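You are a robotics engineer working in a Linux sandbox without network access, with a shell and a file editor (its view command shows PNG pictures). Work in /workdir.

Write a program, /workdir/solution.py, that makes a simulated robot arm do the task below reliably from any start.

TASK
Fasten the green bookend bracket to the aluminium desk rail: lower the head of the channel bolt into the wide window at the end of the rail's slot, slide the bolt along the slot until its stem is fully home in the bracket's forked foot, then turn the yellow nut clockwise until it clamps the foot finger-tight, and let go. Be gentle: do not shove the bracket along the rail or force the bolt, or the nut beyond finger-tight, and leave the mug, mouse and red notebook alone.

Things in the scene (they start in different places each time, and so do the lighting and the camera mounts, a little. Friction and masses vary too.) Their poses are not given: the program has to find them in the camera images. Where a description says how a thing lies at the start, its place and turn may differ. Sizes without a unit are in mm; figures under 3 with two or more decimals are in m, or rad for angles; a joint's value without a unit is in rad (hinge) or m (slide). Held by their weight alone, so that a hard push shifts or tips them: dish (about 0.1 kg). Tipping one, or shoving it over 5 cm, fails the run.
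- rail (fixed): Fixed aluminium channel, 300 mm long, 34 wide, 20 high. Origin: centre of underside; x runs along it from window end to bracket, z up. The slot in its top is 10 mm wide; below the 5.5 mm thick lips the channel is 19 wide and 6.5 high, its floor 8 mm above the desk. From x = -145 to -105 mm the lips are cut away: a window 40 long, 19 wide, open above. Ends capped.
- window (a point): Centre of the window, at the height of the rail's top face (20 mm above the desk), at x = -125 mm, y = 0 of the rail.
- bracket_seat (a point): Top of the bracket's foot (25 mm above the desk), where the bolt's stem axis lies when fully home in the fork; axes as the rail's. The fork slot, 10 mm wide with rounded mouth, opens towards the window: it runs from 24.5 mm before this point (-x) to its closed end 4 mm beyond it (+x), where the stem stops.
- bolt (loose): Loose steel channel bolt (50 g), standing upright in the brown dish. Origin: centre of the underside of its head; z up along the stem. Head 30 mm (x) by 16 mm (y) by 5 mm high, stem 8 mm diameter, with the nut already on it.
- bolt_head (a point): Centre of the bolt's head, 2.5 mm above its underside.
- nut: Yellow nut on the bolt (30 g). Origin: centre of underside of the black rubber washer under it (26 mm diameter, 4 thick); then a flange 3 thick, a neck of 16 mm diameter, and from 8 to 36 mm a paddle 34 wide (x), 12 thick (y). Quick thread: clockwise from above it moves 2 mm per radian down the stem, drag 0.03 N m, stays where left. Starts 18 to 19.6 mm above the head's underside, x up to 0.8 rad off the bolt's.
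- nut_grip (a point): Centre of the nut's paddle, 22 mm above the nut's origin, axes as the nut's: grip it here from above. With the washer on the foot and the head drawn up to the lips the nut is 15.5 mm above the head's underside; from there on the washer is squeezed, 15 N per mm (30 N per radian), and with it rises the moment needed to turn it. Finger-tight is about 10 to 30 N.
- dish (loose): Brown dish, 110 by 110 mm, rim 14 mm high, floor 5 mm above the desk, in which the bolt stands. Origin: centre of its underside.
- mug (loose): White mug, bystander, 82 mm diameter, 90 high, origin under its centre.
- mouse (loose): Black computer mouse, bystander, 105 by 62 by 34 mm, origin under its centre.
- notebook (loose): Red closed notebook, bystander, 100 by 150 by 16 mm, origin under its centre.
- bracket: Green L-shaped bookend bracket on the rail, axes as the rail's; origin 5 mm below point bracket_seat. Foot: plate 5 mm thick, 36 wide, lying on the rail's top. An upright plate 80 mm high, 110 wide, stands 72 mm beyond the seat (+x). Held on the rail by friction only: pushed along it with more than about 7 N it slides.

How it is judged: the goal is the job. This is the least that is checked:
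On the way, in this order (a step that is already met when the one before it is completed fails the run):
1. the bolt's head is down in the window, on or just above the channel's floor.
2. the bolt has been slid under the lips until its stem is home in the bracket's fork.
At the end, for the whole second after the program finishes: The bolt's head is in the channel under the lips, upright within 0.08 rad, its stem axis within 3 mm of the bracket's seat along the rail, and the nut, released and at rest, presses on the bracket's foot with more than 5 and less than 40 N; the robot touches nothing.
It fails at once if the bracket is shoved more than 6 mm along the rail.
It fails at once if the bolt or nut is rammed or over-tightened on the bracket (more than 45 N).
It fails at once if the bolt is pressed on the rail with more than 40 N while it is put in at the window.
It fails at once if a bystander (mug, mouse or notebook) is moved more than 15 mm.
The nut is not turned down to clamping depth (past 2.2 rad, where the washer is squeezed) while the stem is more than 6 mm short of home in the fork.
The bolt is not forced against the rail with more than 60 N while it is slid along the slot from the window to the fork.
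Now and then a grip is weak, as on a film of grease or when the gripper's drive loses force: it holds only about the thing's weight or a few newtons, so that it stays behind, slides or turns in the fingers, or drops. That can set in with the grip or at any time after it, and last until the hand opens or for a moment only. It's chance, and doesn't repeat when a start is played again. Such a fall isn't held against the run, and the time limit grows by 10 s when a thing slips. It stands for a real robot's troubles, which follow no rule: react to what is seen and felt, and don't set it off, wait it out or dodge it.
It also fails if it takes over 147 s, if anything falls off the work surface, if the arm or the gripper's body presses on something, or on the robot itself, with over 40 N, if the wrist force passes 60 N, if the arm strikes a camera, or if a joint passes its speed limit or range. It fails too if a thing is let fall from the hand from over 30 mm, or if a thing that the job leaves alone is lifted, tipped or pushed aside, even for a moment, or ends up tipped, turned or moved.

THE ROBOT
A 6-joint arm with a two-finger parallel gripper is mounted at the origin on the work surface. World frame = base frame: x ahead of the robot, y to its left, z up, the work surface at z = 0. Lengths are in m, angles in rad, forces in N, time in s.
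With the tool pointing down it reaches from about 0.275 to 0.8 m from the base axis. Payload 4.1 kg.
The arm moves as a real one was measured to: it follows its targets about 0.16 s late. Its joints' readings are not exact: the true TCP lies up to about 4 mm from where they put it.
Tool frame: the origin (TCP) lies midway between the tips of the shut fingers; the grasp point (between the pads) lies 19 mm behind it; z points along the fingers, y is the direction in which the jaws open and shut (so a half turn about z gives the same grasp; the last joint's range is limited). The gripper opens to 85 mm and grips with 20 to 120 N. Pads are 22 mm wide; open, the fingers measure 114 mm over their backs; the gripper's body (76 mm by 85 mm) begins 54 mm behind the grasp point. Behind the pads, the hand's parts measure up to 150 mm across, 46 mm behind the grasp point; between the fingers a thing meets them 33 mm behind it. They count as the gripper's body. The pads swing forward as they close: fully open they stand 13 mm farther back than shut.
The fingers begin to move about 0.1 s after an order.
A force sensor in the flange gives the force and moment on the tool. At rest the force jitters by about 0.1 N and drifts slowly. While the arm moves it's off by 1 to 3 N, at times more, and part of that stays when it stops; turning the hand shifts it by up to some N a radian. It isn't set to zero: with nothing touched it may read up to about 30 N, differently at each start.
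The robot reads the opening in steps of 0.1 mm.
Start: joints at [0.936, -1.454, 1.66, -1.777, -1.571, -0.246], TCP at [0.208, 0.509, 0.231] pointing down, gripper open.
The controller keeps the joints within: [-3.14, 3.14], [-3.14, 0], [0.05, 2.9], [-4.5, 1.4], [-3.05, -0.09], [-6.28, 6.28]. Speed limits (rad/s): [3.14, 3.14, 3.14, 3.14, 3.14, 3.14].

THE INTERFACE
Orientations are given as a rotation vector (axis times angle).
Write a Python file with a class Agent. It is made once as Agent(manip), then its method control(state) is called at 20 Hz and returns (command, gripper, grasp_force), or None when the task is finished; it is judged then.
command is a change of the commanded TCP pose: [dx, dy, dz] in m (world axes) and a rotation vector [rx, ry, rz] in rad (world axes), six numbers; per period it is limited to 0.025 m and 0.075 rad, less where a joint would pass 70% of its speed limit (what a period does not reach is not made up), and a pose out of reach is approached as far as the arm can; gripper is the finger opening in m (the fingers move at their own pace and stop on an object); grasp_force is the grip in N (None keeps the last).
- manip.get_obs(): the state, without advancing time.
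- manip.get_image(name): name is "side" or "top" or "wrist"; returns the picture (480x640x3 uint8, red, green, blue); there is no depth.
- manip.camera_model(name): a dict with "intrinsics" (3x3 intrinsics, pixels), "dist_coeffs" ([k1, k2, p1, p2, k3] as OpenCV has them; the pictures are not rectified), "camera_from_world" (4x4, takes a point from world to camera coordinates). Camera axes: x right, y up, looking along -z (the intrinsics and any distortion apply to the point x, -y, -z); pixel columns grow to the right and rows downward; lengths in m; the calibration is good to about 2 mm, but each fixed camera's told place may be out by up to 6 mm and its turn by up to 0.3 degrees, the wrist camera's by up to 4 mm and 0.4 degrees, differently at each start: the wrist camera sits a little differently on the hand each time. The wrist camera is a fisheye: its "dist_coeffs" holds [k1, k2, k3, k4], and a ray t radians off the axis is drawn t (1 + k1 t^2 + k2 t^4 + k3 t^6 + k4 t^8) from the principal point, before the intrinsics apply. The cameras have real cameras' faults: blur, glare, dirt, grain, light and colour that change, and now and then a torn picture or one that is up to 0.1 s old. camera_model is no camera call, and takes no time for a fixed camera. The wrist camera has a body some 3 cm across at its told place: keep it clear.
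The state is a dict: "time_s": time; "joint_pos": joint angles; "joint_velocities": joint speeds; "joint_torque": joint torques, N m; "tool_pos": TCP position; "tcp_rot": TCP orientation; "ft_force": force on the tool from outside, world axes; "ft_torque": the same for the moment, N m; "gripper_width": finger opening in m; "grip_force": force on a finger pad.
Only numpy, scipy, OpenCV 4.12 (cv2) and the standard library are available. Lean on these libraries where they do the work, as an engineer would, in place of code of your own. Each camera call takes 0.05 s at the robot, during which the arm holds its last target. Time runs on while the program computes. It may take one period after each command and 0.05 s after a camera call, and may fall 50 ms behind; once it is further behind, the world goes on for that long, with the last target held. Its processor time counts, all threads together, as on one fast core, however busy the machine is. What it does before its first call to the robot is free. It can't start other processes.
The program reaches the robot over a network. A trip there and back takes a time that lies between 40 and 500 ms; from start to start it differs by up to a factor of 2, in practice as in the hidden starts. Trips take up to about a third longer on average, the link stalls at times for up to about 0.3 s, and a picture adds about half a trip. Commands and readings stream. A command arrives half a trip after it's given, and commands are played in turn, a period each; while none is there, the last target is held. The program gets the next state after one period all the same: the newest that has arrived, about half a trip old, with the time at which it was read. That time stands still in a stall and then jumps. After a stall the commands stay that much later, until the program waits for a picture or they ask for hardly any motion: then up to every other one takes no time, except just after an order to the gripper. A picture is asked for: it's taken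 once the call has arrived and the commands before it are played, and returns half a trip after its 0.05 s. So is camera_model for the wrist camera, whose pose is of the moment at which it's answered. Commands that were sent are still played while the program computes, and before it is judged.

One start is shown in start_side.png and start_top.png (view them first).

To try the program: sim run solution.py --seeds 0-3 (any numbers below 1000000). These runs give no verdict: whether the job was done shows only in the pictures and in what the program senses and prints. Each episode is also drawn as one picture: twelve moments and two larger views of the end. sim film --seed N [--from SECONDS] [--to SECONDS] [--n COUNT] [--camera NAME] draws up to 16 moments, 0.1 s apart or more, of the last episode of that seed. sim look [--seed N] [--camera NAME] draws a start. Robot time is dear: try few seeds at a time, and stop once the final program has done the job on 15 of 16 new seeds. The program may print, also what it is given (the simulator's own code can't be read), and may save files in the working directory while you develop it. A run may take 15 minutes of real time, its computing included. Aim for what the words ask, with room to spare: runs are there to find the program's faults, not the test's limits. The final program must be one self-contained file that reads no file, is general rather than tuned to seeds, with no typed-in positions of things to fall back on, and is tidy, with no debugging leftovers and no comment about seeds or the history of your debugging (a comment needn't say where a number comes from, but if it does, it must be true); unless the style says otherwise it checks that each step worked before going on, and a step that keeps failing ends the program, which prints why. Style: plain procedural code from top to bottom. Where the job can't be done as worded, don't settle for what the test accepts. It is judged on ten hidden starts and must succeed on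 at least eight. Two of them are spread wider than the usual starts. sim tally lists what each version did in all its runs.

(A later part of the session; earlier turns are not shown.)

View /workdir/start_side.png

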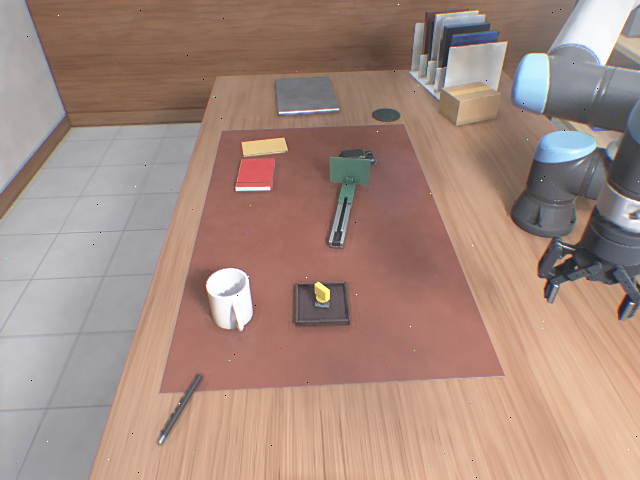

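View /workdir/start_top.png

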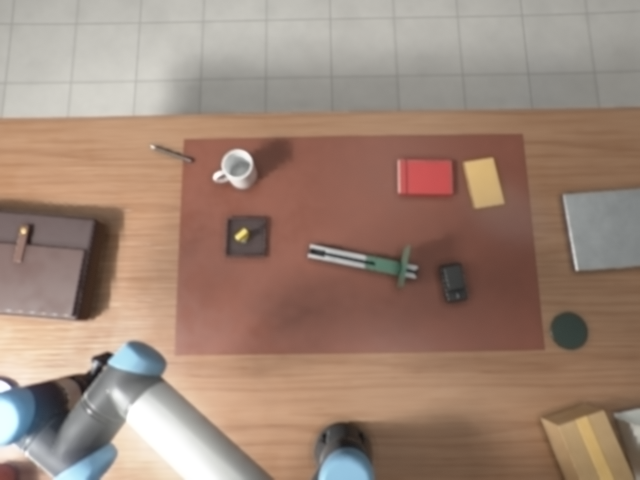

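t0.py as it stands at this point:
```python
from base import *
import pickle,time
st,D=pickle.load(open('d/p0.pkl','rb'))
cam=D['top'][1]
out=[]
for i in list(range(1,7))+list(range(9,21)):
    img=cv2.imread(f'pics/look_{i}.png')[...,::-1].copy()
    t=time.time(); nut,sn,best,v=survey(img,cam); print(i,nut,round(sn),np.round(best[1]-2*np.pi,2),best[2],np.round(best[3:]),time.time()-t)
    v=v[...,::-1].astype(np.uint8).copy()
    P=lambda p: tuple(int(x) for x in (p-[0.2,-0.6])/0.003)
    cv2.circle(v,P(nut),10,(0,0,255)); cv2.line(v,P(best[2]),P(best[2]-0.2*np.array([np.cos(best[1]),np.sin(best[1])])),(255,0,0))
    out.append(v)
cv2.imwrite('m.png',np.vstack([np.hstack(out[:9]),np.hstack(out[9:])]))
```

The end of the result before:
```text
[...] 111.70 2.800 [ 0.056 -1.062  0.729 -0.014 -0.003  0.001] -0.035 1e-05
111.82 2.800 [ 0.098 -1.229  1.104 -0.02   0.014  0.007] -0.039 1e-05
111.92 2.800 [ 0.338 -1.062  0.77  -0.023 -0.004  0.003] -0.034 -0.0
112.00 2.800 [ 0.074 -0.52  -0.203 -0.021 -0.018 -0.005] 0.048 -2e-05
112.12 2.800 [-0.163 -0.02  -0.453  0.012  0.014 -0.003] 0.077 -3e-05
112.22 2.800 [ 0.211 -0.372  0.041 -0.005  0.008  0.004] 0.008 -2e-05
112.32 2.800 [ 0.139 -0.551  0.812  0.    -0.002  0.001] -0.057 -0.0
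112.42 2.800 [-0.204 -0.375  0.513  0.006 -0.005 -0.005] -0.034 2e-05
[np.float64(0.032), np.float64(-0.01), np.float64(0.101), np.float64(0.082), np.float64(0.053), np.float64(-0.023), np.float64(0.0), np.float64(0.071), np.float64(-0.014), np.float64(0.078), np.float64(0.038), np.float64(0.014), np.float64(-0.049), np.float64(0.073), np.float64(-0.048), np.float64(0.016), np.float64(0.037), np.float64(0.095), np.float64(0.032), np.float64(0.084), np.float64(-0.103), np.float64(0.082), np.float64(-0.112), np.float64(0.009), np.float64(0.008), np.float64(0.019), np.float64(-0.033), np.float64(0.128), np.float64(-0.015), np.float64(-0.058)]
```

```bash
cd /workdir; cat > solution.py <<'E'
"""Fasten the bookend bracket to the desk rail with the channel bolt.

The top camera finds things roughly. Edge models fitted to wrist pictures then give their poses, and the
wrist camera's true place on the hand. Contact moves are guarded by the force sensor. Whenever the hand
has let go, the bolt is measured anew and the job goes on from the state in which it is found.

Functions that take robot time are generators: they yield one command per period.
"""
from itertools import product
from types import SimpleNamespace

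import cv2
import numpy as np
from numpy.linalg import inv, norm
from scipy.optimize import least_squares
from scipy.spatial.transform import Rotation

MM = 1e-3
DT = 0.05
UP = np.array([0.0, 0.0, 1.0])
FLIP = np.diag([1.0, -1.0, -1.0, 1.0])

# Rail: heights above the desk, and places along it.
FLOOR, RAIL_TOP, FOOT_TOP = 8 * MM, 20 * MM, 25 * MM
HEADROOM = 1.5 * MM
WINDOW = -125 * MM

# Thread. A "twist" is the nut's clockwise angle from the bolt's head, a "turn" its angle from the rail.
LEAD = 2 * MM
HEAD_PLAY = 0.1                     # the head turns this far before the channel's walls stop it
CLAMP_TWIST = 2.05                  # the washer begins to be squeezed
TIGHT_TURN = HEAD_PLAY + CLAMP_TWIST + 20 / 30      # 20 N at 30 N per radian
DRAG = 0.03
MAX_MOMENT = 0.22

# Hand.
WIDE, AJAR = 85 * MM, 32 * MM
GRIP_FORCE = 40.0
GRIP_HEIGHT = 12 * MM               # TCP above the nut's origin
LOOK_HEIGHT = 110 * MM
SENSOR_ARM = 0.25                   # force sensor to the bolt's stem
YIELD_RATE = 0.05 * MM              # per second and newton
ATTEMPTS = 6

robot = SimpleNamespace()
scene = SimpleNamespace()


class Trouble(Exception):
    """A step did not work."""


def require(condition, why):
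    if not condition:
        raise Trouble(why)


# ---------------------------------------------------------------- geometry

def frame(pos, rotvec=(0, 0, 0)):
    T = np.eye(4)
    T[:3, :3] = Rotation.from_rotvec(rotvec).as_matrix()
    T[:3, 3] = pos
    return T


def flat(pos, yaw):
    return frame(pos, (0, 0, yaw))


def apply(T, pts):
    return np.asarray(pts, float) @ T[:3, :3].T + T[:3, 3]


def yaw_of(T):
    return np.arctan2(T[1, 0], T[0, 0])


def nearest(angle, to, period=np.pi):
    """The equivalent of an angle that lies nearest to another."""
    return angle + period * np.round((to - angle) / period)


def at_height(pos, z):
    return np.array([pos[0], pos[1], z])


def box(half_x, half_y, z0, z1):
    return np.array(list(product((-half_x, half_x), (-half_y, half_y), (z0, z1)))) * MM


def disc(radius, z0, z1):
    angles = np.arange(20) * np.pi / 10
    return np.array([(radius * np.cos(a), radius * np.sin(a), z) for a in angles for z in (z0, z1)]) * MM


PADDLE, FLANGE, WASHER, HEAD = box(17, 6, 8, 36), disc(13, 4, 7), disc(13, 0, 7), box(15, 8, 0, 5)
PADDLE_CORE, FLANGE_CORE = box(16, 5, 9, 35), disc(12, 5, 6)    # under a rounded skin of 1 mm
NUT_MIDDLE = np.array([0, 0, 19 * MM])


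def nut_over_head(twist):
    return 19.6 * MM - LEAD * twist


def nut_height(twist, lift):
    """Height of the nut with the bolt in the channel, its head lifted off the floor if it is free to be."""
    free = FLOOR + lift + nut_over_head(twist)
    drawn_up = FLOOR + HEADROOM + nut_over_head(twist)
    return min(max(free, FOOT_TOP), drawn_up)


# ---------------------------------------------------------------- pictures

def project(lens, C, pts):
    """Pixels of points, C taking them to camera coordinates."""
    p = apply(FLIP @ C, pts).reshape(-1, 1, 3)
    K, D, zero = lens["intrinsics"], np.asarray(lens["dist_coeffs"], float), np.zeros(3)
    model = cv2.fisheye if len(D) == 4 else cv2
    return model.projectPoints(p, zero, zero, K, D)[0][:, 0]


def sample(img, uv):
    return cv2.remap(img, uv.astype(np.float32), None, cv2.INTER_LINEAR, borderMode=cv2.BORDER_REPLICATE)


def plan_view(img, lens, C, corner, shape, step):
    """The picture redrawn on the plane z = 0 of a frame: pixel (i, j) shows corner + (i, j) * step."""
    x, y = np.meshgrid(*[c + (np.arange(0, n, 8) + 3.5) * step for c, n in zip(corner, shape)])
    uv = project(lens, C, np.c_[x.ravel(), y.ravel(), np.zeros(x.size)]).reshape(*x.shape, 2)
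    return sample(img, cv2.resize(uv, None, fx=8, fy=8))


def ring(inner, outer):
    r = np.hypot(*np.mgrid[-outer:outer + 1, -outer:outer + 1])
    kernel = ((r >= inner) & (r <= outer)).astype(np.float32)
    return kernel / kernel.sum()


def yellowness(img):
    r, g, b = cv2.split(img)
    return g - b - 0.25 * abs(r - g)


def make_view(img, hand):
    img = cv2.GaussianBlur(img.astype(np.float32), (0, 0), 0.7)
    return SimpleNamespace(img=img, hand=hand, grey=img[..., 1].copy(), yellow=yellowness(img))


def to_camera(view, pose):
    return inv(view.hand @ robot.mount) @ pose


def clear_of_hand(uv):
    u, v = uv.T
    return (u > 8) & (u < 632) & (v > 8) & (v < np.where(abs(u - 320) < 95, 430, 310))


def across(img, uv, normals, steps):
    """Profiles of a picture across edges."""
    return sample(img, uv[:, None] + normals[:, None] * np.asarray(steps)[:, None])


# ---------------------------------------------------------------- rough places

def spot_from_top(img, lens):
    """The nut, the mug, and a frame on the bracket with x along the rail; None if they are not seen."""
    corner, step = np.array([0.2, -0.6]), 3 * MM

    def plan(z):
        C = lens["camera_from_world"] @ frame((0, 0, z))
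        return cv2.GaussianBlur(plan_view(img.astype(np.float32), lens, C, corner, (232, 400), step), (0, 0), 1)

    def peak(score):
        _, value, _, pixel = cv2.minMaxLoc(score)
        return value, np.array(pixel)

    # The mug's rim is a white ring.
    white = plan(0.09).min(2)
    rim = cv2.erode(cv2.dilate(white, np.ones((3, 3))), np.uint8(ring(12.5, 13) > 0))
    _, mug = peak(rim - cv2.filter2D(white, -1, ring(17, 20)))

    # The nut is a small yellow spot in a dark dish.
    view = plan(0.035)
    r, g, b = cv2.split(view)
    yellow = np.minimum(r, g) - b - 0.5 * np.maximum(r - g, 0)
    spot = yellow - cv2.dilate(yellow, np.uint8(ring(9, 11) > 0))
    nut_score, nut = peak(np.minimum(spot, g - cv2.filter2D(g, -1, ring(8, 14))))

    # The bracket is a green patch from which two bright stripes lead away.
    green = cv2.filter2D(np.clip(g - np.maximum(r, b), 0, 20), -1, ring(0, 5))
    rails = []
    for _ in range(4):
        greenness, pixel = peak(green)
        cv2.circle(green, pixel.tolist(), 25, 0, -1)
        for yaw in np.arange(-1.5 * np.pi, 0.5 * np.pi, 0.03):
            M = (flat((*pixel, 0), yaw) @ frame((-60, -14, 0)))[:2, [0, 1, 3]]
            p = np.median(cv2.warpAffine(g, M, (45, 29), flags=cv2.WARP_INVERSE_MAP | cv2.INTER_LINEAR), 1)
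            ridge = p[4:-4] - np.maximum(p[:-8], p[8:])
            stripes = np.minimum(ridge[:-8], ridge[8:])
            rails.append((stripes.max() * greenness, yaw, M @ (60, stripes.argmax() + 8, 1)))
    rail_score, yaw, bracket = max(rails, key=lambda rail: rail[0])
    if nut_score < 12 or rail_score < 60:
        return None
    return (at_height(corner + nut * step, 0.04), corner + mug * step,
            flat(at_height(corner + bracket * step, 0), yaw))


def spot_rail(view, rough):
    """The rail's pose and the seat's place along it, to a few mm; None if they are not seen."""
    template = np.full((56, 104), 0.3, np.float32)      # the window end, 1 mm per pixel
    template[11:45, 14:] = 1
    template[19:37, 14:59] = template[23:33, 14:] = 0
    template = cv2.GaussianBlur(template, (0, 0), 1)
    found = []
    for yaw in np.arange(-0.15, 0.151, 0.015):
        T = rough @ flat((0, 0, RAIL_TOP), yaw)
        plan = plan_view(view.grey, robot.lens, to_camera(view, T), (-0.32, -0.064), (320, 128), MM)
        _, score, _, (i, j) = cv2.minMaxLoc(cv2.matchTemplate(plan, template, cv2.TM_CCOEFF_NORMED))
        found.append((score, T @ frame(((i - 320 + 13.5 + 150) * MM, (j - 64 + 27.5) * MM, -RAIL_TOP))))
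    score, pose = max(found, key=lambda f: f[0])

    # The tips of the fork are where the rail's top turns green.
    C = to_camera(view, pose @ frame((0, 0, FOOT_TOP)))
    plan = plan_view(view.img, robot.lens, C, (-0.104, -0.016), (208, 32), MM)
    green = (plan[..., 1] - plan[..., 0])[np.r_[2:8, 24:30]].mean(0)
    rise = np.convolve(green, np.repeat([0.1, -0.1], 10), "valid")
    if score < 0.6 or rise.max() < 8:
        return None
    return pose, (rise.argmax() + 9.5 - 104 + 24) * MM


def spot_nut(view, near):
    """Mark the nut's pixels in the view; whether it is seen near that place."""
    yellow = cv2.GaussianBlur(view.yellow, (0, 0), 2)
    small = cv2.resize(yellow, None, fx=0.25, fy=0.25, interpolation=cv2.INTER_AREA)
    spot = small - cv2.filter2D(small, -1, ring(16, 20))
    v, u = np.indices(spot.shape) * 4 + 2
    u0, v0 = project(robot.lens, to_camera(view, np.eye(4)), [near])[0]
    spot[np.hypot(u - u0, v - v0) > 260] = 0
    k = spot.argmax()
    if spot.flat[k] < 25:
        return False
    for level in (20, 28, 36, 44, 52):
        labels = cv2.connectedComponents(np.uint8(view.yellow > level))[1]
        view.nut_pixels = np.argwhere(labels == labels[v.flat[k], u.flat[k]])[:, ::-1]
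        if 400 < len(view.nut_pixels) < 7000:
            return True
    return False


def triangulate(views, pixels, near):
    """The point seen at these pixels; with one view, at the height of the guess."""
    def residuals(p):
        seen = [project(robot.lens, to_camera(view, np.eye(4)), [p])[0] for view in views]
        return np.r_[np.ravel(seen) - np.ravel(pixels), 10 * (p[2] - near[2])]
    return least_squares(residuals, near, method="lm").x


def rough_nut_pose(views, near, rotations):
    """Of the given rotations, the one whose outline best covers the nut's pixels: (overlap, pose)."""
    centres = [view.nut_pixels.mean(0) for view in views]
    middle = triangulate(views, centres, near)
    found = []
    for R in rotations:
        pose = frame(middle) @ R @ frame(-NUT_MIDDLE)
        overlaps, pixels = [], []
        for view, centre in zip(views, centres):
            drawn = np.zeros((200, 200), np.uint8)
            for solid in (PADDLE, FLANGE):
                uv = project(robot.lens, to_camera(view, pose), solid) - centre + 100
                cv2.fillConvexPoly(drawn, cv2.convexHull(np.int32(uv.round())), 1)
            m = cv2.moments(drawn)
            shift = np.array([m["m10"], m["m01"]]) / m["m00"] - 100
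            u, v = np.int32((view.nut_pixels - centre + shift + 100).round()).clip(0, 199).T
            common = int(drawn[v, u].sum())
            overlaps.append(common / (m["m00"] + len(u) - common))
            pixels.append(centre - shift)
        found.append((np.mean(overlaps), R, pixels))
    overlap, R, pixels = max(found, key=lambda f: f[0])
    return overlap, frame(triangulate(views, pixels, middle)) @ R @ frame(-NUT_MIDDLE)


# ---------------------------------------------------------------- edge models

def silhouette(C, solid, covers=()):
    """Points on a convex solid's outline that no other solid covers, and their outward pixel normals."""
    uv = project(robot.lens, C, solid).astype(np.float32)
    hull = cv2.convexHull(uv, returnPoints=False).ravel()
    pts, normals = [], []
    for i, j in zip(hull, np.roll(hull, -1)):
        du, dv = uv[j] - uv[i]
        length = np.hypot(du, dv)
        count = int(length / 2)
        pts += [solid[i] + (k + 0.5) / count * (solid[j] - solid[i]) for k in range(count)]
        normals += [(dv / length, -du / length)] * count
    pts, normals = np.array(pts), np.array(normals)
    uv = project(robot.lens, C, pts)
    keep = np.ones(len(pts), bool)
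    for cover in covers:
        outline = cv2.convexHull(project(robot.lens, C, cover).astype(np.float32))
        keep &= [cv2.pointPolygonTest(outline, tuple(p), True) < -2 for p in uv]
    return pts[keep], normals[keep]


def nut_edges(C):
    parts = silhouette(C, PADDLE_CORE, [FLANGE_CORE]), silhouette(C, FLANGE_CORE, [PADDLE_CORE])
    return [np.vstack(part) for part in zip(*parts)]


def straight_edges(C, segments):
    """Points and pixel normals on segments (x0, y0, x1, y1, z in mm; direction of the darker side),
    mirrored in y. Cross edges count only where the face below them is hidden."""
    eye = inv(C)[:3, 3]
    pts, along, out = [], [], []
    for (x0, y0, x1, y1, z, nx, ny), side in product(segments, (1, -1)):
        if (eye[0] - x0 * MM) * nx > 5 * MM:
            continue
        a, b = np.array([[x0, y0 * side, z], [x1, y1 * side, z]]) * MM
        count = 6 if nx else max(int((x1 - x0) / 3), 0)
        pts += list(np.linspace(a, b, count))
        along += [(b - a) / norm(b - a) * MM] * count
        out += [(nx * MM, ny * side * MM, 0)] * count
    pts = np.array(pts)
    uv = project(robot.lens, C, pts)
    tangents = project(robot.lens, C, pts + along) - uv
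    normals = tangents[:, ::-1] * (1, -1) / norm(tangents, axis=1)[:, None]
    return pts, normals * np.sign(np.sum(normals * (project(robot.lens, C, pts + out) - uv), 1))[:, None]


def rail_edges(C):
    end = scene.seat_x / MM - 32
    return straight_edges(C, [(-147, 17, end, 17, 20, 0, 1), (-102, 5, end, 5, 20, 0, -1),
                              (-142, 9.5, -108, 9.5, 20, 0, -1),
                              (-150, 11, -150, 15.5, 20, -1, 0), (-105, 6, -105, 8.3, 20, -1, 0)])


def fork_edges(C):
    """In a frame on the desk under the seat."""
    return straight_edges(C, [(-16, 5, 2, 5, 25, 0, -1), (-16, 18, 40, 18, 25, 0, 1),
                              (-80, 5, -30, 5, 20, 0, -1), (-80, 17, -30, 17, 20, 0, 1),
                              (4, 0.2, 4, 3.3, 25, -1, 0)])


def model(pose, edges, channel, views, tilt=0.005, skin=0.0):
    """A thing to be fitted. Its edges are seen a skin's thickness outside where they are modelled."""
    return SimpleNamespace(pose=pose, guess=pose, edges=edges, channel=channel, views=views, skin=skin,
                           nominal_skin=skin, spread=np.array([0.01, 0.01, 0.005, tilt, tilt, 0.2]))


def edge_offsets(view, channel, uv, normals, reach):
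    """How far along each normal the channel drops most, in pixels, and by how much it drops."""
    steps = np.arange(-reach - 1, reach + 1.01, 0.25)
    profile = across(getattr(view, channel), uv, normals, steps)
    drop = profile[:, :-8] - profile[:, 8:]
    if channel == "yellow" and reach <= 2:      # brightness is sharper than hue
        profile = across(view.img, uv, normals, steps)
        drop = norm(profile[:, :-8] - profile[:, 8:], axis=2) * (drop > 2)
    steps, most = steps[4:-4], drop.max(1)
    weight = np.maximum(drop - 0.75 * most[:, None], 0) * (abs(steps - steps[drop.argmax(1), None]) <= 1.5) + 1e-9
    return weight @ steps / weight.sum(1), most


def match(thing, view, reach):
    C = to_camera(view, thing.pose)
    pts, normals = thing.edges(C)
    uv = project(robot.lens, C, pts)
    keep = clear_of_hand(uv)
    require(keep.sum() > 10, "a thing is out of the wrist camera's view")
    pts, normals, uv = pts[keep], normals[keep], uv[keep]
    scale = robot.lens["intrinsics"][0, 0] / norm(apply(C, pts), axis=1)
    uv = uv + normals * (thing.skin * scale)[:, None]
    offset, drop = edge_offsets(view, thing.channel, uv, normals, reach)
    return SimpleNamespace(view=view, pts=pts, normals=normals, uv=uv + normals * offset[:, None],
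                           scale=scale, seen=drop > 5)


def fit(things, calibrate=False):
    """Fit the things' poses to their views, and the camera's mount too if asked.
    Returns the worst view's share of edge points that fit."""
    def place(x):
        for thing, d in zip(things, x[:7 * len(things)].reshape(-1, 7)):
            thing.pose = thing.guess @ frame(*(d[:6] * thing.spread).reshape(2, 3))
            thing.skin = thing.nominal_skin + d[6] * 0.2 * MM
        if calibrate:
            robot.mount = robot.told_mount @ frame(x[-6:-3] * 2.5 * MM, x[-3:] * 0.005)

    def errors(thing, m):
        uv = project(robot.lens, to_camera(m.view, thing.pose), m.pts)
        return np.sum((m.uv - uv) * m.normals, 1) - thing.skin * m.scale

    def residuals(x):
        place(x)
        e = np.concatenate([errors(thing, m)[m.seen] for thing, m in matches])
        return np.r_[0.5 * np.arcsinh(e / 0.5), x]

    x = np.zeros(7 * len(things) + 6 * calibrate)
    for reach in (10, 6, 3, 2, 2):
        matches = [(thing, match(thing, view, reach)) for thing in things for view in thing.views]
        x = least_squares(residuals, x, method="lm", x_scale="jac", ftol=1e-3).x
        place(x)
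    return min(np.mean(m.seen & (abs(errors(thing, m)) < 1.2)) for thing, m in matches)


def measure_twist(nut):
    """The twist at which the edges of the bolt's head, where it shows under the nut, fit best."""
    def contrast(twist):
        head = apply(flat((0, 0, -nut_over_head(twist)), twist), HEAD)
        total = 0.0
        for view, solid in product(nut.views, (head, head[1::2])):
            C = to_camera(view, nut.pose)
            pts, normals = silhouette(C, solid, [PADDLE, WASHER])
            if len(pts):
                sides = across(view.img, project(robot.lens, C, pts), normals, (-1, 1))
                total += np.sqrt(norm(sides[:, 0] - sides[:, 1], axis=1)).sum() / (len(pts) + 5)
        return total
    rough = max(np.arange(-0.3, 1.3, 0.08), key=contrast)
    twists = rough + np.linspace(-0.12, 0.12, 13)
    scores = np.array([contrast(twist) for twist in twists])
    return np.average(twists, weights=np.maximum(scores - np.median(scores), 1e-9))


def paddle_ends(view, nut_in_hand):
    """How far, in pixels, the paddle's two ends are seen from where they should be in the hand."""
    C = inv(robot.mount) @ nut_in_hand
    pts, normals = silhouette(C, PADDLE)
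    ends = []
    for side in (-1, 1):
        use = (normals[:, 1] * side > 0.9) & (abs(pts[:, 1]) < 4 * MM)
        offset, drop = edge_offsets(view, "yellow", project(robot.lens, C, pts[use]), normals[use], 12)
        ends.append(np.median(offset) * side if np.median(drop) > 5 else np.inf)
    return np.array(ends)


# ---------------------------------------------------------------- moving and feeling

def hand_pose():
    """The commanded pose: fingers down, turned by the yaw and leant about the jaws' axis by the pitch."""
    return flat(robot.pos, robot.yaw) @ frame((0, 0, 0), (0, robot.pitch, 0)) @ FLIP


def step(shift=(0, 0, 0), yaw=0.0, pitch=0.0):
    before = hand_pose()[:3, :3]
    robot.pos, robot.yaw, robot.pitch = robot.pos + shift, robot.yaw + yaw, robot.pitch + pitch
    rotvec = Rotation.from_matrix(hand_pose()[:3, :3] @ before.T).as_rotvec()
    yield np.r_[shift, rotvec], robot.opening, GRIP_FORCE


def wait(seconds):
    for _ in range(round(seconds / DT)):
        yield from step()


def move(pos, yaw=None, pitch=0.0, speed=0.25, spin=1.3):
    shift, turn, lean = pos - robot.pos, 0.0 if yaw is None else yaw - robot.yaw, pitch - robot.pitch
    periods = int(max(norm(shift) / speed, np.hypot(turn, lean) / spin) / DT) + 1
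    shares = np.convolve(np.ones(periods), np.hanning(12)[1:-1])
    for share in shares / shares.sum():
        yield from step(shift * share, turn * share, lean * share)


def settle():
    """Wait until the readings show the arm at rest at its target, as near as a load lets it come."""
    for _ in range(50):
        yield from step()
        old, new = robot.states[-5], robot.states[-1]
        still = norm(new["tool_pos"] - old["tool_pos"]) < 0.03 * MM and new["time_s"] - old["time_s"] > 0.1
        if still and norm(new["tool_pos"] - robot.pos) < 0.4 * MM and abs(read_yaw(new) - robot.yaw) < 0.003:
            return


def look():
    yield from wait(0.5)
    return make_view(robot.manip.get_image("wrist"), hand_pose())


def read_yaw(state):
    return nearest(yaw_of(frame(state["tool_pos"], state["tcp_rot"])), robot.yaw, 2 * np.pi)


def raw_wrench(state):
    return np.r_[state["ft_force"], state["ft_torque"]]


def wrench(count):
    """The mean of the last readings, less the part of the sensor's offset that goes with the yaw."""
    return np.mean([raw_wrench(s) - robot.offset_at(read_yaw(s)) for s in robot.states[-count:]], 0)


def tare():
    yield from settle()
    yield from wait(0.2)
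    robot.zero = wrench(7)


def load(count=3):
    """Force on the bolt and moment about the vertical. Sideways force is taken from the moments, being quieter."""
    _, _, fz, mx, my, mz = wrench(count) - robot.zero
    return np.array([-my / SENSOR_ARM, mx / SENSOR_ARM, fz]), mz


def give_way(force):
    """One period's shift that eases the force on the bolt."""
    slack = np.array([0.4, 0.4, 1.5])
    return np.clip(force - np.clip(force, -slack, slack), -10, 10) * YIELD_RATE * DT


def feel(shift, speed, limit, guided=False):
    """Move until a force opposes the move; the TCP's place then, or None if none did. The command never runs
    far ahead of the readings, which bounds the push however late they are. A guided move yields sideways."""
    left = norm(shift)
    way = shift / max(left, 1e-9)
    for _ in range(int((3 * left / speed + 3) / DT)):
        force, _ = load()
        reading = robot.states[-1]["tool_pos"]
        if -force @ way > limit:
            return reading.copy()
        ahead = (robot.pos - reading) @ way
        if left < 1e-9 and ahead < 0.6 * speed:
            return None
        advance = np.clip(0.85 * speed - ahead, 0, min(speed * DT, left))
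        left -= advance
        ease = give_way(force) * guided
        yield from step(way * advance + ease - way * (ease @ way))
    return robot.states[-1]["tool_pos"].copy()


# ---------------------------------------------------------------- the steps of the job

def survey():
    for _ in range(4):
        found = spot_from_top(robot.manip.get_image("top"), robot.manip.camera_model("top"))
        if found:
            scene.nut_at, scene.mug_at, scene.rough_bracket = found
            return
        yield from wait(0.3)
    raise Trouble("the top camera does not show the nut and the rail")


def checked_view(pose, edges):
    """A picture in which these edges of the rail can be made out."""
    for _ in range(3):
        view = yield from look()
        if fit([model(pose, edges, "grey", [view])]) > 0.7:
            return view
    raise Trouble("the rail's edges cannot be made out")


def measure_rail():
    """Look at the window and the fork from both ways along the rail. The half turn between the two
    also shows how the force sensor's offset changes over the turn that will tighten the nut."""
    rough = scene.rough_bracket
    yield from move(apply(rough, (-0.12, 0, 0.13)), yaw_of_rail(rough) + np.pi)
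    for _ in range(3):
        found = spot_rail((yield from look()), rough)
        if found:
            break
    require(found, "the rail's window and the fork are not seen")
    rail_pose, scene.seat_x = found
    fork_pose = rail_pose @ frame((scene.seat_x, 0, 0))
    over_window, over_seat = apply(rail_pose, [(WINDOW, 0, LOOK_HEIGHT), (scene.seat_x, 0, LOOK_HEIGHT)])
    yaw = yaw_of_rail(rail_pose)

    yield from move(over_window, yaw + np.pi)
    rail_views = [(yield from checked_view(rail_pose, rail_edges))]
    yield from move(over_seat)
    fork_views = [(yield from checked_view(fork_pose, fork_edges))]

    first = len(robot.states)
    yield from move(over_seat, yaw, spin=1.0)
    yield from settle()
    states = robot.states[first:]
    yaws = np.unwrap([read_yaw(s) for s in states[::-1]])[::-1]
    curve = np.polyfit(yaws - yaw, [raw_wrench(s) for s in states], 6)
    robot.offset_at = lambda y: np.polyval(curve, np.clip(y - yaw, 0, np.pi))

    fork_views.append((yield from checked_view(fork_pose, fork_edges)))
    yield from move(over_window)
    rail_views.append((yield from checked_view(rail_pose, rail_edges)))
    scene.rail = model(rail_pose, rail_edges, "grey", rail_views)
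    scene.fork = model(fork_pose, fork_edges, "grey", fork_views)
    require(fit([scene.rail, scene.fork], calibrate=True) > 0.5, "the pictures of the rail disagree")


def yaw_of_rail(pose):
    return nearest(yaw_of(pose), -np.pi / 2, 2 * np.pi)


def home_yaw():
    """The hand's yaw with the paddle along the rail, from which the turn is counted."""
    return yaw_of_rail(scene.rail.pose) + np.pi


def channel():
    """The rail's centre line at desk height: the window, the seat, and the direction from one to the other."""
    window, seat = apply(scene.rail.pose, (WINDOW, 0, 0)), scene.fork.pose[:3, 3]
    return window, seat, (seat - window) / norm(seat - window)


def view_of_nut():
    for _ in range(3):
        view = yield from look()
        if spot_nut(view, scene.nut_at):
            return view
    raise Trouble("the nut is not seen")


def measure_nut(first_time):
    """Look at the nut from several sides. The first time, these pictures also refine the camera's mount."""
    robot.opening = WIDE
    yield from move(at_height(scene.nut_at, LOOK_HEIGHT))
    views = [(yield from view_of_nut())]
    scene.nut_at = triangulate(views, [views[0].nut_pixels.mean(0)], scene.nut_at)
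    sweep = 1.4 if robot.yaw < home_yaw() - 0.4 else -1.4
    for _ in range(2 if first_time else 1):
        yield from move(at_height(scene.nut_at, LOOK_HEIGHT), robot.yaw + sweep)
        views.append((yield from view_of_nut()))

    upright = [flat((0, 0, 0), yaw) for yaw in np.arange(20) * np.pi / 20]
    overlap, pose = rough_nut_pose(views, scene.nut_at, upright)
    nut = model(pose, nut_edges, "yellow", views, skin=MM)
    quality = fit([scene.rail, scene.fork, nut], calibrate=True) if first_time else fit([nut])
    require(quality > 0.5, "the pictures of the nut disagree")
    scene.nut_at = apply(nut.pose, NUT_MIDDLE)
    return nut


def short_of_seat(pos):
    _, seat, along = channel()
    return (seat - at_height(pos, seat[2])) @ along


def in_channel(nut):
    x, y, z = apply(inv(scene.rail.pose), nut.pose[:3, 3])
    return WINDOW - 8 * MM < x < scene.seat_x + 8 * MM and abs(y) < 3 * MM and 20 * MM < z < 31 * MM


def turn_of(nut):
    """The turn of a nut in the channel. The paddle shows it to a half turn; the hand's last turn settles the rest."""
    return nearest(home_yaw() - yaw_of(nut.pose), (scene.turn + scene.twist) / 2 + 0.5)


def is_fastened(nut):
    return (scene.clamp_felt and in_channel(nut) and abs(short_of_seat(nut.pose[:3, 3])) < 2 * MM
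            and abs(turn_of(nut) - scene.turn) < 0.2)


def grip(nut):
    inside = in_channel(nut)
    yaw = home_yaw() - turn_of(nut) if inside else nearest(yaw_of(nut.pose), home_yaw() - 0.4)
    target = at_height(apply(nut.pose, (0, 0, 22 * MM)), nut.pose[2, 3] + GRIP_HEIGHT)
    robot.opening = AJAR
    yield from move(at_height(target, LOOK_HEIGHT - 0.02), yaw)
    yield from move(target, speed=0.07)
    for _ in range(3):
        view = yield from look()
        robot.nut_in_hand = inv(hand_pose()) @ nut.pose
        robot.paddle_ends = paddle_ends(view, robot.nut_in_hand)
        if max(abs(robot.paddle_ends)) < 5:
            break
    require(max(abs(robot.paddle_ends)) < 5, "the paddle is not between the fingers as expected")
    if not inside:
        nut.views.append(view)
        scene.turn = scene.twist = measure_twist(nut)
    yield from tare()
    robot.opening = 0.0
    for _ in range(50):
        yield from step()
        if max(s["gripper_width"] for s in robot.states[-4:]) < 14 * MM:
            break
    require(paddle_pinched(), "the fingers did not close on the paddle")


def paddle_pinched():
    return 9 * MM < robot.states[-1]["gripper_width"] < 14 * MM


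def check_hold():
    """The paddle must show where it was when it was gripped. A second picture rules out a torn one."""
    for _ in range(2):
        view = yield from look()
        if paddle_pinched() and max(abs(paddle_ends(view, robot.nut_in_hand) - robot.paddle_ends)) < 2.5:
            return
    raise Trouble("the nut has slipped in the fingers")


def carry_to_window(nut):
    """Carry the bolt low, round the mug if that is near the way, and line its head up with the window."""
    window, _, along = channel()
    start = robot.pos.copy()
    head_to_tcp = GRIP_HEIGHT + nut_over_head(scene.twist)
    z = max(window[2] + RAIL_TOP + head_to_tcp + 10 * MM, start[2] + 10 * MM)
    goal = at_height(window + 1.5 * MM * along, z)
    robot.ground = start[2]
    yield from move(at_height(start, z), speed=0.06)
    yield from check_hold()

    way = (goal - start)[:2]
    closest = start[:2] + way * np.clip((scene.mug_at - start[:2]) @ way / (way @ way), 0, 1)
    gap = closest - scene.mug_at
    stops = [goal]
    if norm(gap) < 0.11 and min(norm(closest - start[:2]), norm(closest - goal[:2])) > 0.02:
        stops.insert(0, at_height(scene.mug_at + gap / norm(gap) * 0.125, z))
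    robot.ground = window[2] + head_to_tcp - 2 * MM
    for stop in stops:
        for command in move(stop, home_yaw() - scene.twist, speed=0.12, spin=1.0):
            yield command
            if paddle_pinched():
                scene.nut_at = at_height(robot.states[-1]["tool_pos"], 0.03)
    yield from check_hold()


def lower_into_window():
    """Lower the head to the channel's floor. If it meets the rail's top, try a little beside or turned."""
    window, _, along = channel()
    beside = np.cross(UP, along)
    above, yaw = robot.pos.copy(), robot.yaw
    floor = window[2] + FLOOR + nut_over_head(scene.twist) + GRIP_HEIGHT
    top = floor + RAIL_TOP - FLOOR
    for side, turn in ((0, 0), (0, 0.12), (0, -0.12), (1.2, 0), (-1.2, 0), (0, 0.24), (0, -0.24)):
        yield from move(at_height(above + side * MM * beside, top + 3 * MM), yaw + turn, speed=0.03)
        yield from tare()
        if (yield from feel(-5 * MM * UP, 2 * MM, 3)) is None:
            break
        yield from move(at_height(robot.pos, top + 3 * MM))
        yield from check_hold()
    else:
        raise Trouble("the head does not go into the window")
    touch = yield from feel((floor + 3 * MM - robot.pos[2]) * UP, 4 * MM, 5, guided=True)
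    if touch is None:
        touch = yield from feel(-6 * MM * UP, 1.3 * MM, 3, guided=True)
    require(touch is not None and abs(touch[2] - floor) < 3 * MM, "the head has not met the channel's floor")
    yield from move(at_height(robot.pos, touch[2] + HEADROOM / 2))
    yield from check_hold()


def slide_home():
    """Slide along the slot, slowly where something could catch, until the stem touches the end of the fork."""
    window, seat, along = channel()
    length = norm(seat - window)
    legs = ((length - 18 * MM, 3.5 * MM, 8), (42 * MM, 20 * MM, 5), (28 * MM, 4 * MM, 3), (8 * MM, 10 * MM, 3),
            (2 * MM, 3 * MM, 3))
    for short, speed, limit in legs:
        distance = short_of_seat(robot.pos) - short
        if distance > 0 and (yield from feel(along * distance, speed, limit, guided=True)) is not None:
            yield from move(robot.pos - along * ((robot.pos - robot.states[-1]["tool_pos"]) @ along + MM))
            raise Trouble("the bolt caught on its way along the slot")
    yield from check_hold()
    yield from tare()
    touch = yield from feel(along * (short_of_seat(robot.pos) + 2.5 * MM), 0.6 * MM, 1.2)
    require(touch is not None, "the stem has not met the end of the fork")
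    yield from move(robot.pos + along * ((touch - robot.pos) @ along - 0.45 * MM))
    require(abs(short_of_seat(touch)) < 2 * MM, "the stem stopped away from the seat")
    yield from check_hold()
    yield from tare()


def tighten():
    """Turn the nut clockwise, following it down the thread and yielding to sideways force."""
    def height(turn):
        return nut_height(max(turn - HEAD_PLAY, scene.twist), HEADROOM / 2)

    scene.turn = home_yaw() - robot.yaw
    while scene.turn < TIGHT_TURN - 1e-6:
        force, moment = load()
        require(paddle_pinched(), "the paddle has turned in the fingers")
        require(norm(force) < 20, "the nut binds")
        if moment > MAX_MOMENT:
            break
        rate = 0.4 if scene.turn < CLAMP_TWIST else 0.25
        lag = read_yaw(robot.states[-1]) - robot.yaw
        turn = np.clip(rate - lag, 0, min(rate * DT, TIGHT_TURN - scene.turn))
        sink = height(scene.turn + turn) - height(scene.turn)
        yield from step(sink * UP + give_way(force), -turn)
        scene.turn += turn
    yield from settle()
    _, moment = load(8)
    require(scene.turn > CLAMP_TWIST + 0.3 and moment > DRAG + 0.015, "the nut's moment does not show a clamp")
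    scene.clamp_felt = True


def let_go():
    """Set the bolt down if it still hangs in the hand, open and withdraw."""
    if robot.ground is not None and paddle_pinched():
        yield from tare()
        yield from feel((robot.ground - MM - robot.pos[2]) * UP, 4 * MM, 3)
    if paddle_pinched():
        scene.nut_at = at_height(robot.pos, 0.04)
    robot.ground = None
    if robot.opening < AJAR:
        robot.opening = AJAR
        for _ in range(50):
            yield from step()
            if robot.states[-1]["gripper_width"] > AJAR - 5 * MM:
                break
    yield from move(at_height(robot.pos, LOOK_HEIGHT), speed=0.12)


def fasten(nut):
    """Take the job from the state in which the bolt is found to its end."""
    scene.clamp_felt = False
    inside = in_channel(nut)
    yield from grip(nut)
    if inside:
        twist = max(turn_of(nut) - HEAD_PLAY, scene.twist)
        yield from move(robot.pos + (nut_height(twist, HEADROOM / 2) - nut_height(twist, 0)) * UP)
    else:
        yield from carry_to_window(nut)
        yield from lower_into_window()
        robot.ground = None
    if home_yaw() - robot.yaw < 1.3:
        yield from slide_home()
    require(abs(short_of_seat(robot.pos)) < 2.5 * MM, "the stem is not home in the fork")
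    yield from tighten()


def job():
    state = robot.states[-1]
    robot.pos, robot.pitch = np.array(state["tool_pos"]), 0.0
    robot.yaw = yaw_of(frame(state["tool_pos"], state["tcp_rot"]))
    robot.opening, robot.ground = WIDE, None
    robot.lens = robot.manip.camera_model("wrist")
    robot.mount = robot.told_mount = inv(robot.lens["camera_from_world"] @ hand_pose())
    scene.clamp_felt, scene.twist, scene.turn = False, 0.4, 0.4
    try:
        yield from survey()
        yield from measure_rail()
    except Trouble as why:
        print(f"Giving up: {why}.")
        return

    nut, troubles = None, 0
    while troubles < ATTEMPTS:
        try:
            nut = yield from measure_nut(first_time=nut is None)
            if is_fastened(nut):
                print("The bracket is fastened.")
                return
            if scene.clamp_felt:
                troubles += 1
                print("Trouble: the nut is not as the hand left it.")
            yield from fasten(nut)
        except Trouble as why:
            troubles += 1
            print(f"Trouble: {why}.")
        yield from let_go()
    print("Giving up after these troubles.")


class Agent:
    def __init__(self, manip):
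        robot.manip, robot.states = manip, []
        self.commands = job()

    def control(self, state):
        robot.states.append({key: np.asarray(value, float) for key, value in state.items()})
        return next(self.commands, None)
E
cat > dev.py <<'E'

# ---- dev logging
import pickle as _pk, sys as _sys, traceback as _tb
np.set_printoptions(precision=2,suppress=True,linewidth=150)
LOG=[];PICS=[];TAG=[''];EV=[]
def _t(): return float(robot.states[-1]['time_s'])
def _wrapgen(name,after=None):
    f=globals()[name]
    def g(*a,**k):
        old=TAG[0];TAG[0]=name
        try: r=yield from f(*a,**k)
        except Trouble as e:
            print('%.1f %s FAILED'%(_t(),name)); raise
        finally: TAG[0]=old
        if after: print('%.1f %s'%(_t(),name),*after(r))
        return r
    globals()[name]=g
_e=lambda T:Rotation.from_matrix(T[:3,:3]).as_euler('xyz')
_wrapgen('measure_rail',lambda r:(scene.rail.pose[:3,3]*1e3,round(yaw_of(scene.rail.pose),3),(inv(scene.rail.pose)@scene.fork.pose)[:3,3]*1e3,'mug',scene.mug_at))
_wrapgen('measure_nut',lambda r:(r.pose[:3,3]*1e3,_e(r.pose),'in' if in_channel(r) else 'out','short %.2f turn %.2f'%(short_of_seat(r.pose[:3,3])*1e3,turn_of(r)),'Q',np.array(EV[-1]),'mount',(inv(robot.told_mount)@robot.mount)[:3,3]*1e3))
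_wrapgen('grip',lambda r:('twist %.3f'%scene.twist,robot.paddle_ends))
_wrapgen('carry_to_window');_wrapgen('let_go')
_wrapgen('lower_into_window',lambda r:('floor err %.2f'%((robot.pos[2]-HEADROOM/2-(channel()[0][2]+FLOOR+nut_over_head(scene.twist)+GRIP_HEIGHT))*1e3),))
_wrapgen('slide_home',lambda r:('short %.2f'%(short_of_seat(robot.pos)*1e3),'side %.2f'%(apply(inv(scene.fork.pose),robot.pos)[1]*1e3)))
_wrapgen('tighten',lambda r:(load(8)[0],'M %.3f turn %.2f'%(load(8)[1],scene.turn)))
if 'stand_up' in globals(): _wrapgen('stand_up',lambda r:())
_fit=fit
def fit(*a,**k):
    r=_fit(*a,**k); EV.append(r); return r
_pe=paddle_ends; HOLD=[]
def paddle_ends(v,n):
    r=_pe(v,n)
    if robot.opening==0: HOLD.append(round(float(max(abs(r-robot.paddle_ends))),1))
    return r
_mv=make_view
def make_view(img,hand):
    PICS.append((TAG[0],img,hand,_t())); return _mv(img,hand)
_sft=spot_from_top; TOP=[]
def spot_from_top(img,lens):
    TOP.append((img,lens)); return _sft(img,lens)
_A=Agent
class Agent(_A):
    def control(s,st):
        try: r=_A.control(s,st)
        except Exception: print(_tb.format_exc()); r=None
        f=np.r_[load(1)] if hasattr(robot,'zero') else np.zeros(4)
        LOG.append((st,robot.pos.copy(),robot.yaw,TAG[0],f,robot.opening))
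        if r is None or _t()>165:
            name='/workdir/d/r_%s_%d_%d.pkl'%(RUN,TOP[0][1]['camera_from_world'][0,3]*1e4%1000,_t())
            print('hold',HOLD,'minQ %.2f'%min(EV or [0]),name)
            _pk.dump(dict(log=LOG,pics=PICS,top=TOP,lens=robot.lens,mount=robot.mount,told=robot.told_mount,rail=scene.rail.pose,fork=scene.fork.pose,seat_x=scene.seat_x),open(name,'wb'))
            return None
        return r
E
cat > go.sh <<'E'
#!/bin/bash
# go.sh name seeds [extra file]
(cat solution.py; echo "RUN='$1'"; cat dev.py $3) > run_dev.py; sim run run_dev.py --seeds $2
E
chmod +x go.sh
cat > t6.py <<'E'
from solution import *
import pickle,time
st,D=pickle.load(open('d/p0.pkl','rb'))
cam=D['top'][1]
out=[]
for i in list(range(1,7))+list(range(9,21)):
    img=cv2.imread(f'pics/look_{i}.png')[...,::-1].copy()
    t=time.time(); n,m,b=spot_from_top(img,cam); print(i,n,m,b[:2,3],yaw_of(b),time.time()-t)
E
python3 t6.py
```

```text
1 [0.494 0.222 0.04 ] [0.719 0.228] [ 0.63509208 -0.01273758] -1.3223889803846616 0.1385021209716797
2 [0.572 0.336 0.04 ] [0.737 0.321] [ 0.575 -0.117] -1.742388980384665 0.12561631202697754
3 [0.413 0.312 0.04 ] [0.827 0.27 ] [ 0.467 -0.09 ] -1.5623889803846636 0.12093114852905273
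4 [0.56  0.435 0.04 ] [0.809 0.228] [0.518 0.006] -1.9523889803846668 0.11633110046386719
5 [0.548 0.171 0.04 ] [ 0.749 -0.363] [ 0.58400998 -0.11375549] -1.6523889803846643 0.12021493911743164
6 [0.437 0.285 0.04 ] [0.758 0.315] [ 0.53598004 -0.12048901] -1.6523889803846643 0.11947131156921387
9 [0.521 0.195 0.04 ] [0.2   0.549] [ 0.5   -0.174] -1.862388980384666 0.11963629722595215
10 [0.383 0.285 0.04 ] [0.821 0.216] [ 0.518 -0.06 ] -1.4723889803846628 0.12286162376403809
11 [0.485 0.357 0.04 ] [0.749 0.273] [ 0.67703756 -0.23447324] -1.4123889803846623 0.12401413917541504
12 [0.434 0.438 0.04 ] [0.779 0.288] [ 0.53612664 -0.18213757] -1.862388980384666 0.1254875659942627
13 [0.527 0.213 0.04 ] [0.764 0.222] [ 0.59025055 -0.10379979] -1.982388980384667 0.12011098861694336
14 [0.539 0.384 0.04 ] [0.755 0.246] [0.44010206 0.03677586] -1.8323889803846658 0.12356901168823242
15 [0.548 0.366 0.04 ] [0.773 0.213] [ 0.59906075 -0.15539931] -1.7723889803846653 0.12314796447753906
16 [0.617 0.387 0.04 ] [0.806 0.228] [ 0.68303756 -0.00947324] -1.4123889803846623 0.08349943161010742
17 [0.428 0.285 0.04 ] [0.74  0.222] [ 0.509 -0.147] -1.892388980384666 0.08580780029296875
18 [0.539 0.342 0.04 ] [0.2   0.531] [0.46393925 0.02039931] -1.7723889803846653 0.08858847618103027
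19 [0.47  0.399 0.04 ] [0.791 0.213] [ 0.524 -0.084] -1.7123889803846648 0.0864114761352539
20 [0.491 0.396 0.04 ] [0.785 0.192] [ 0.6291538  -0.15505177] -1.892388980384666 0.08514094352722168
```

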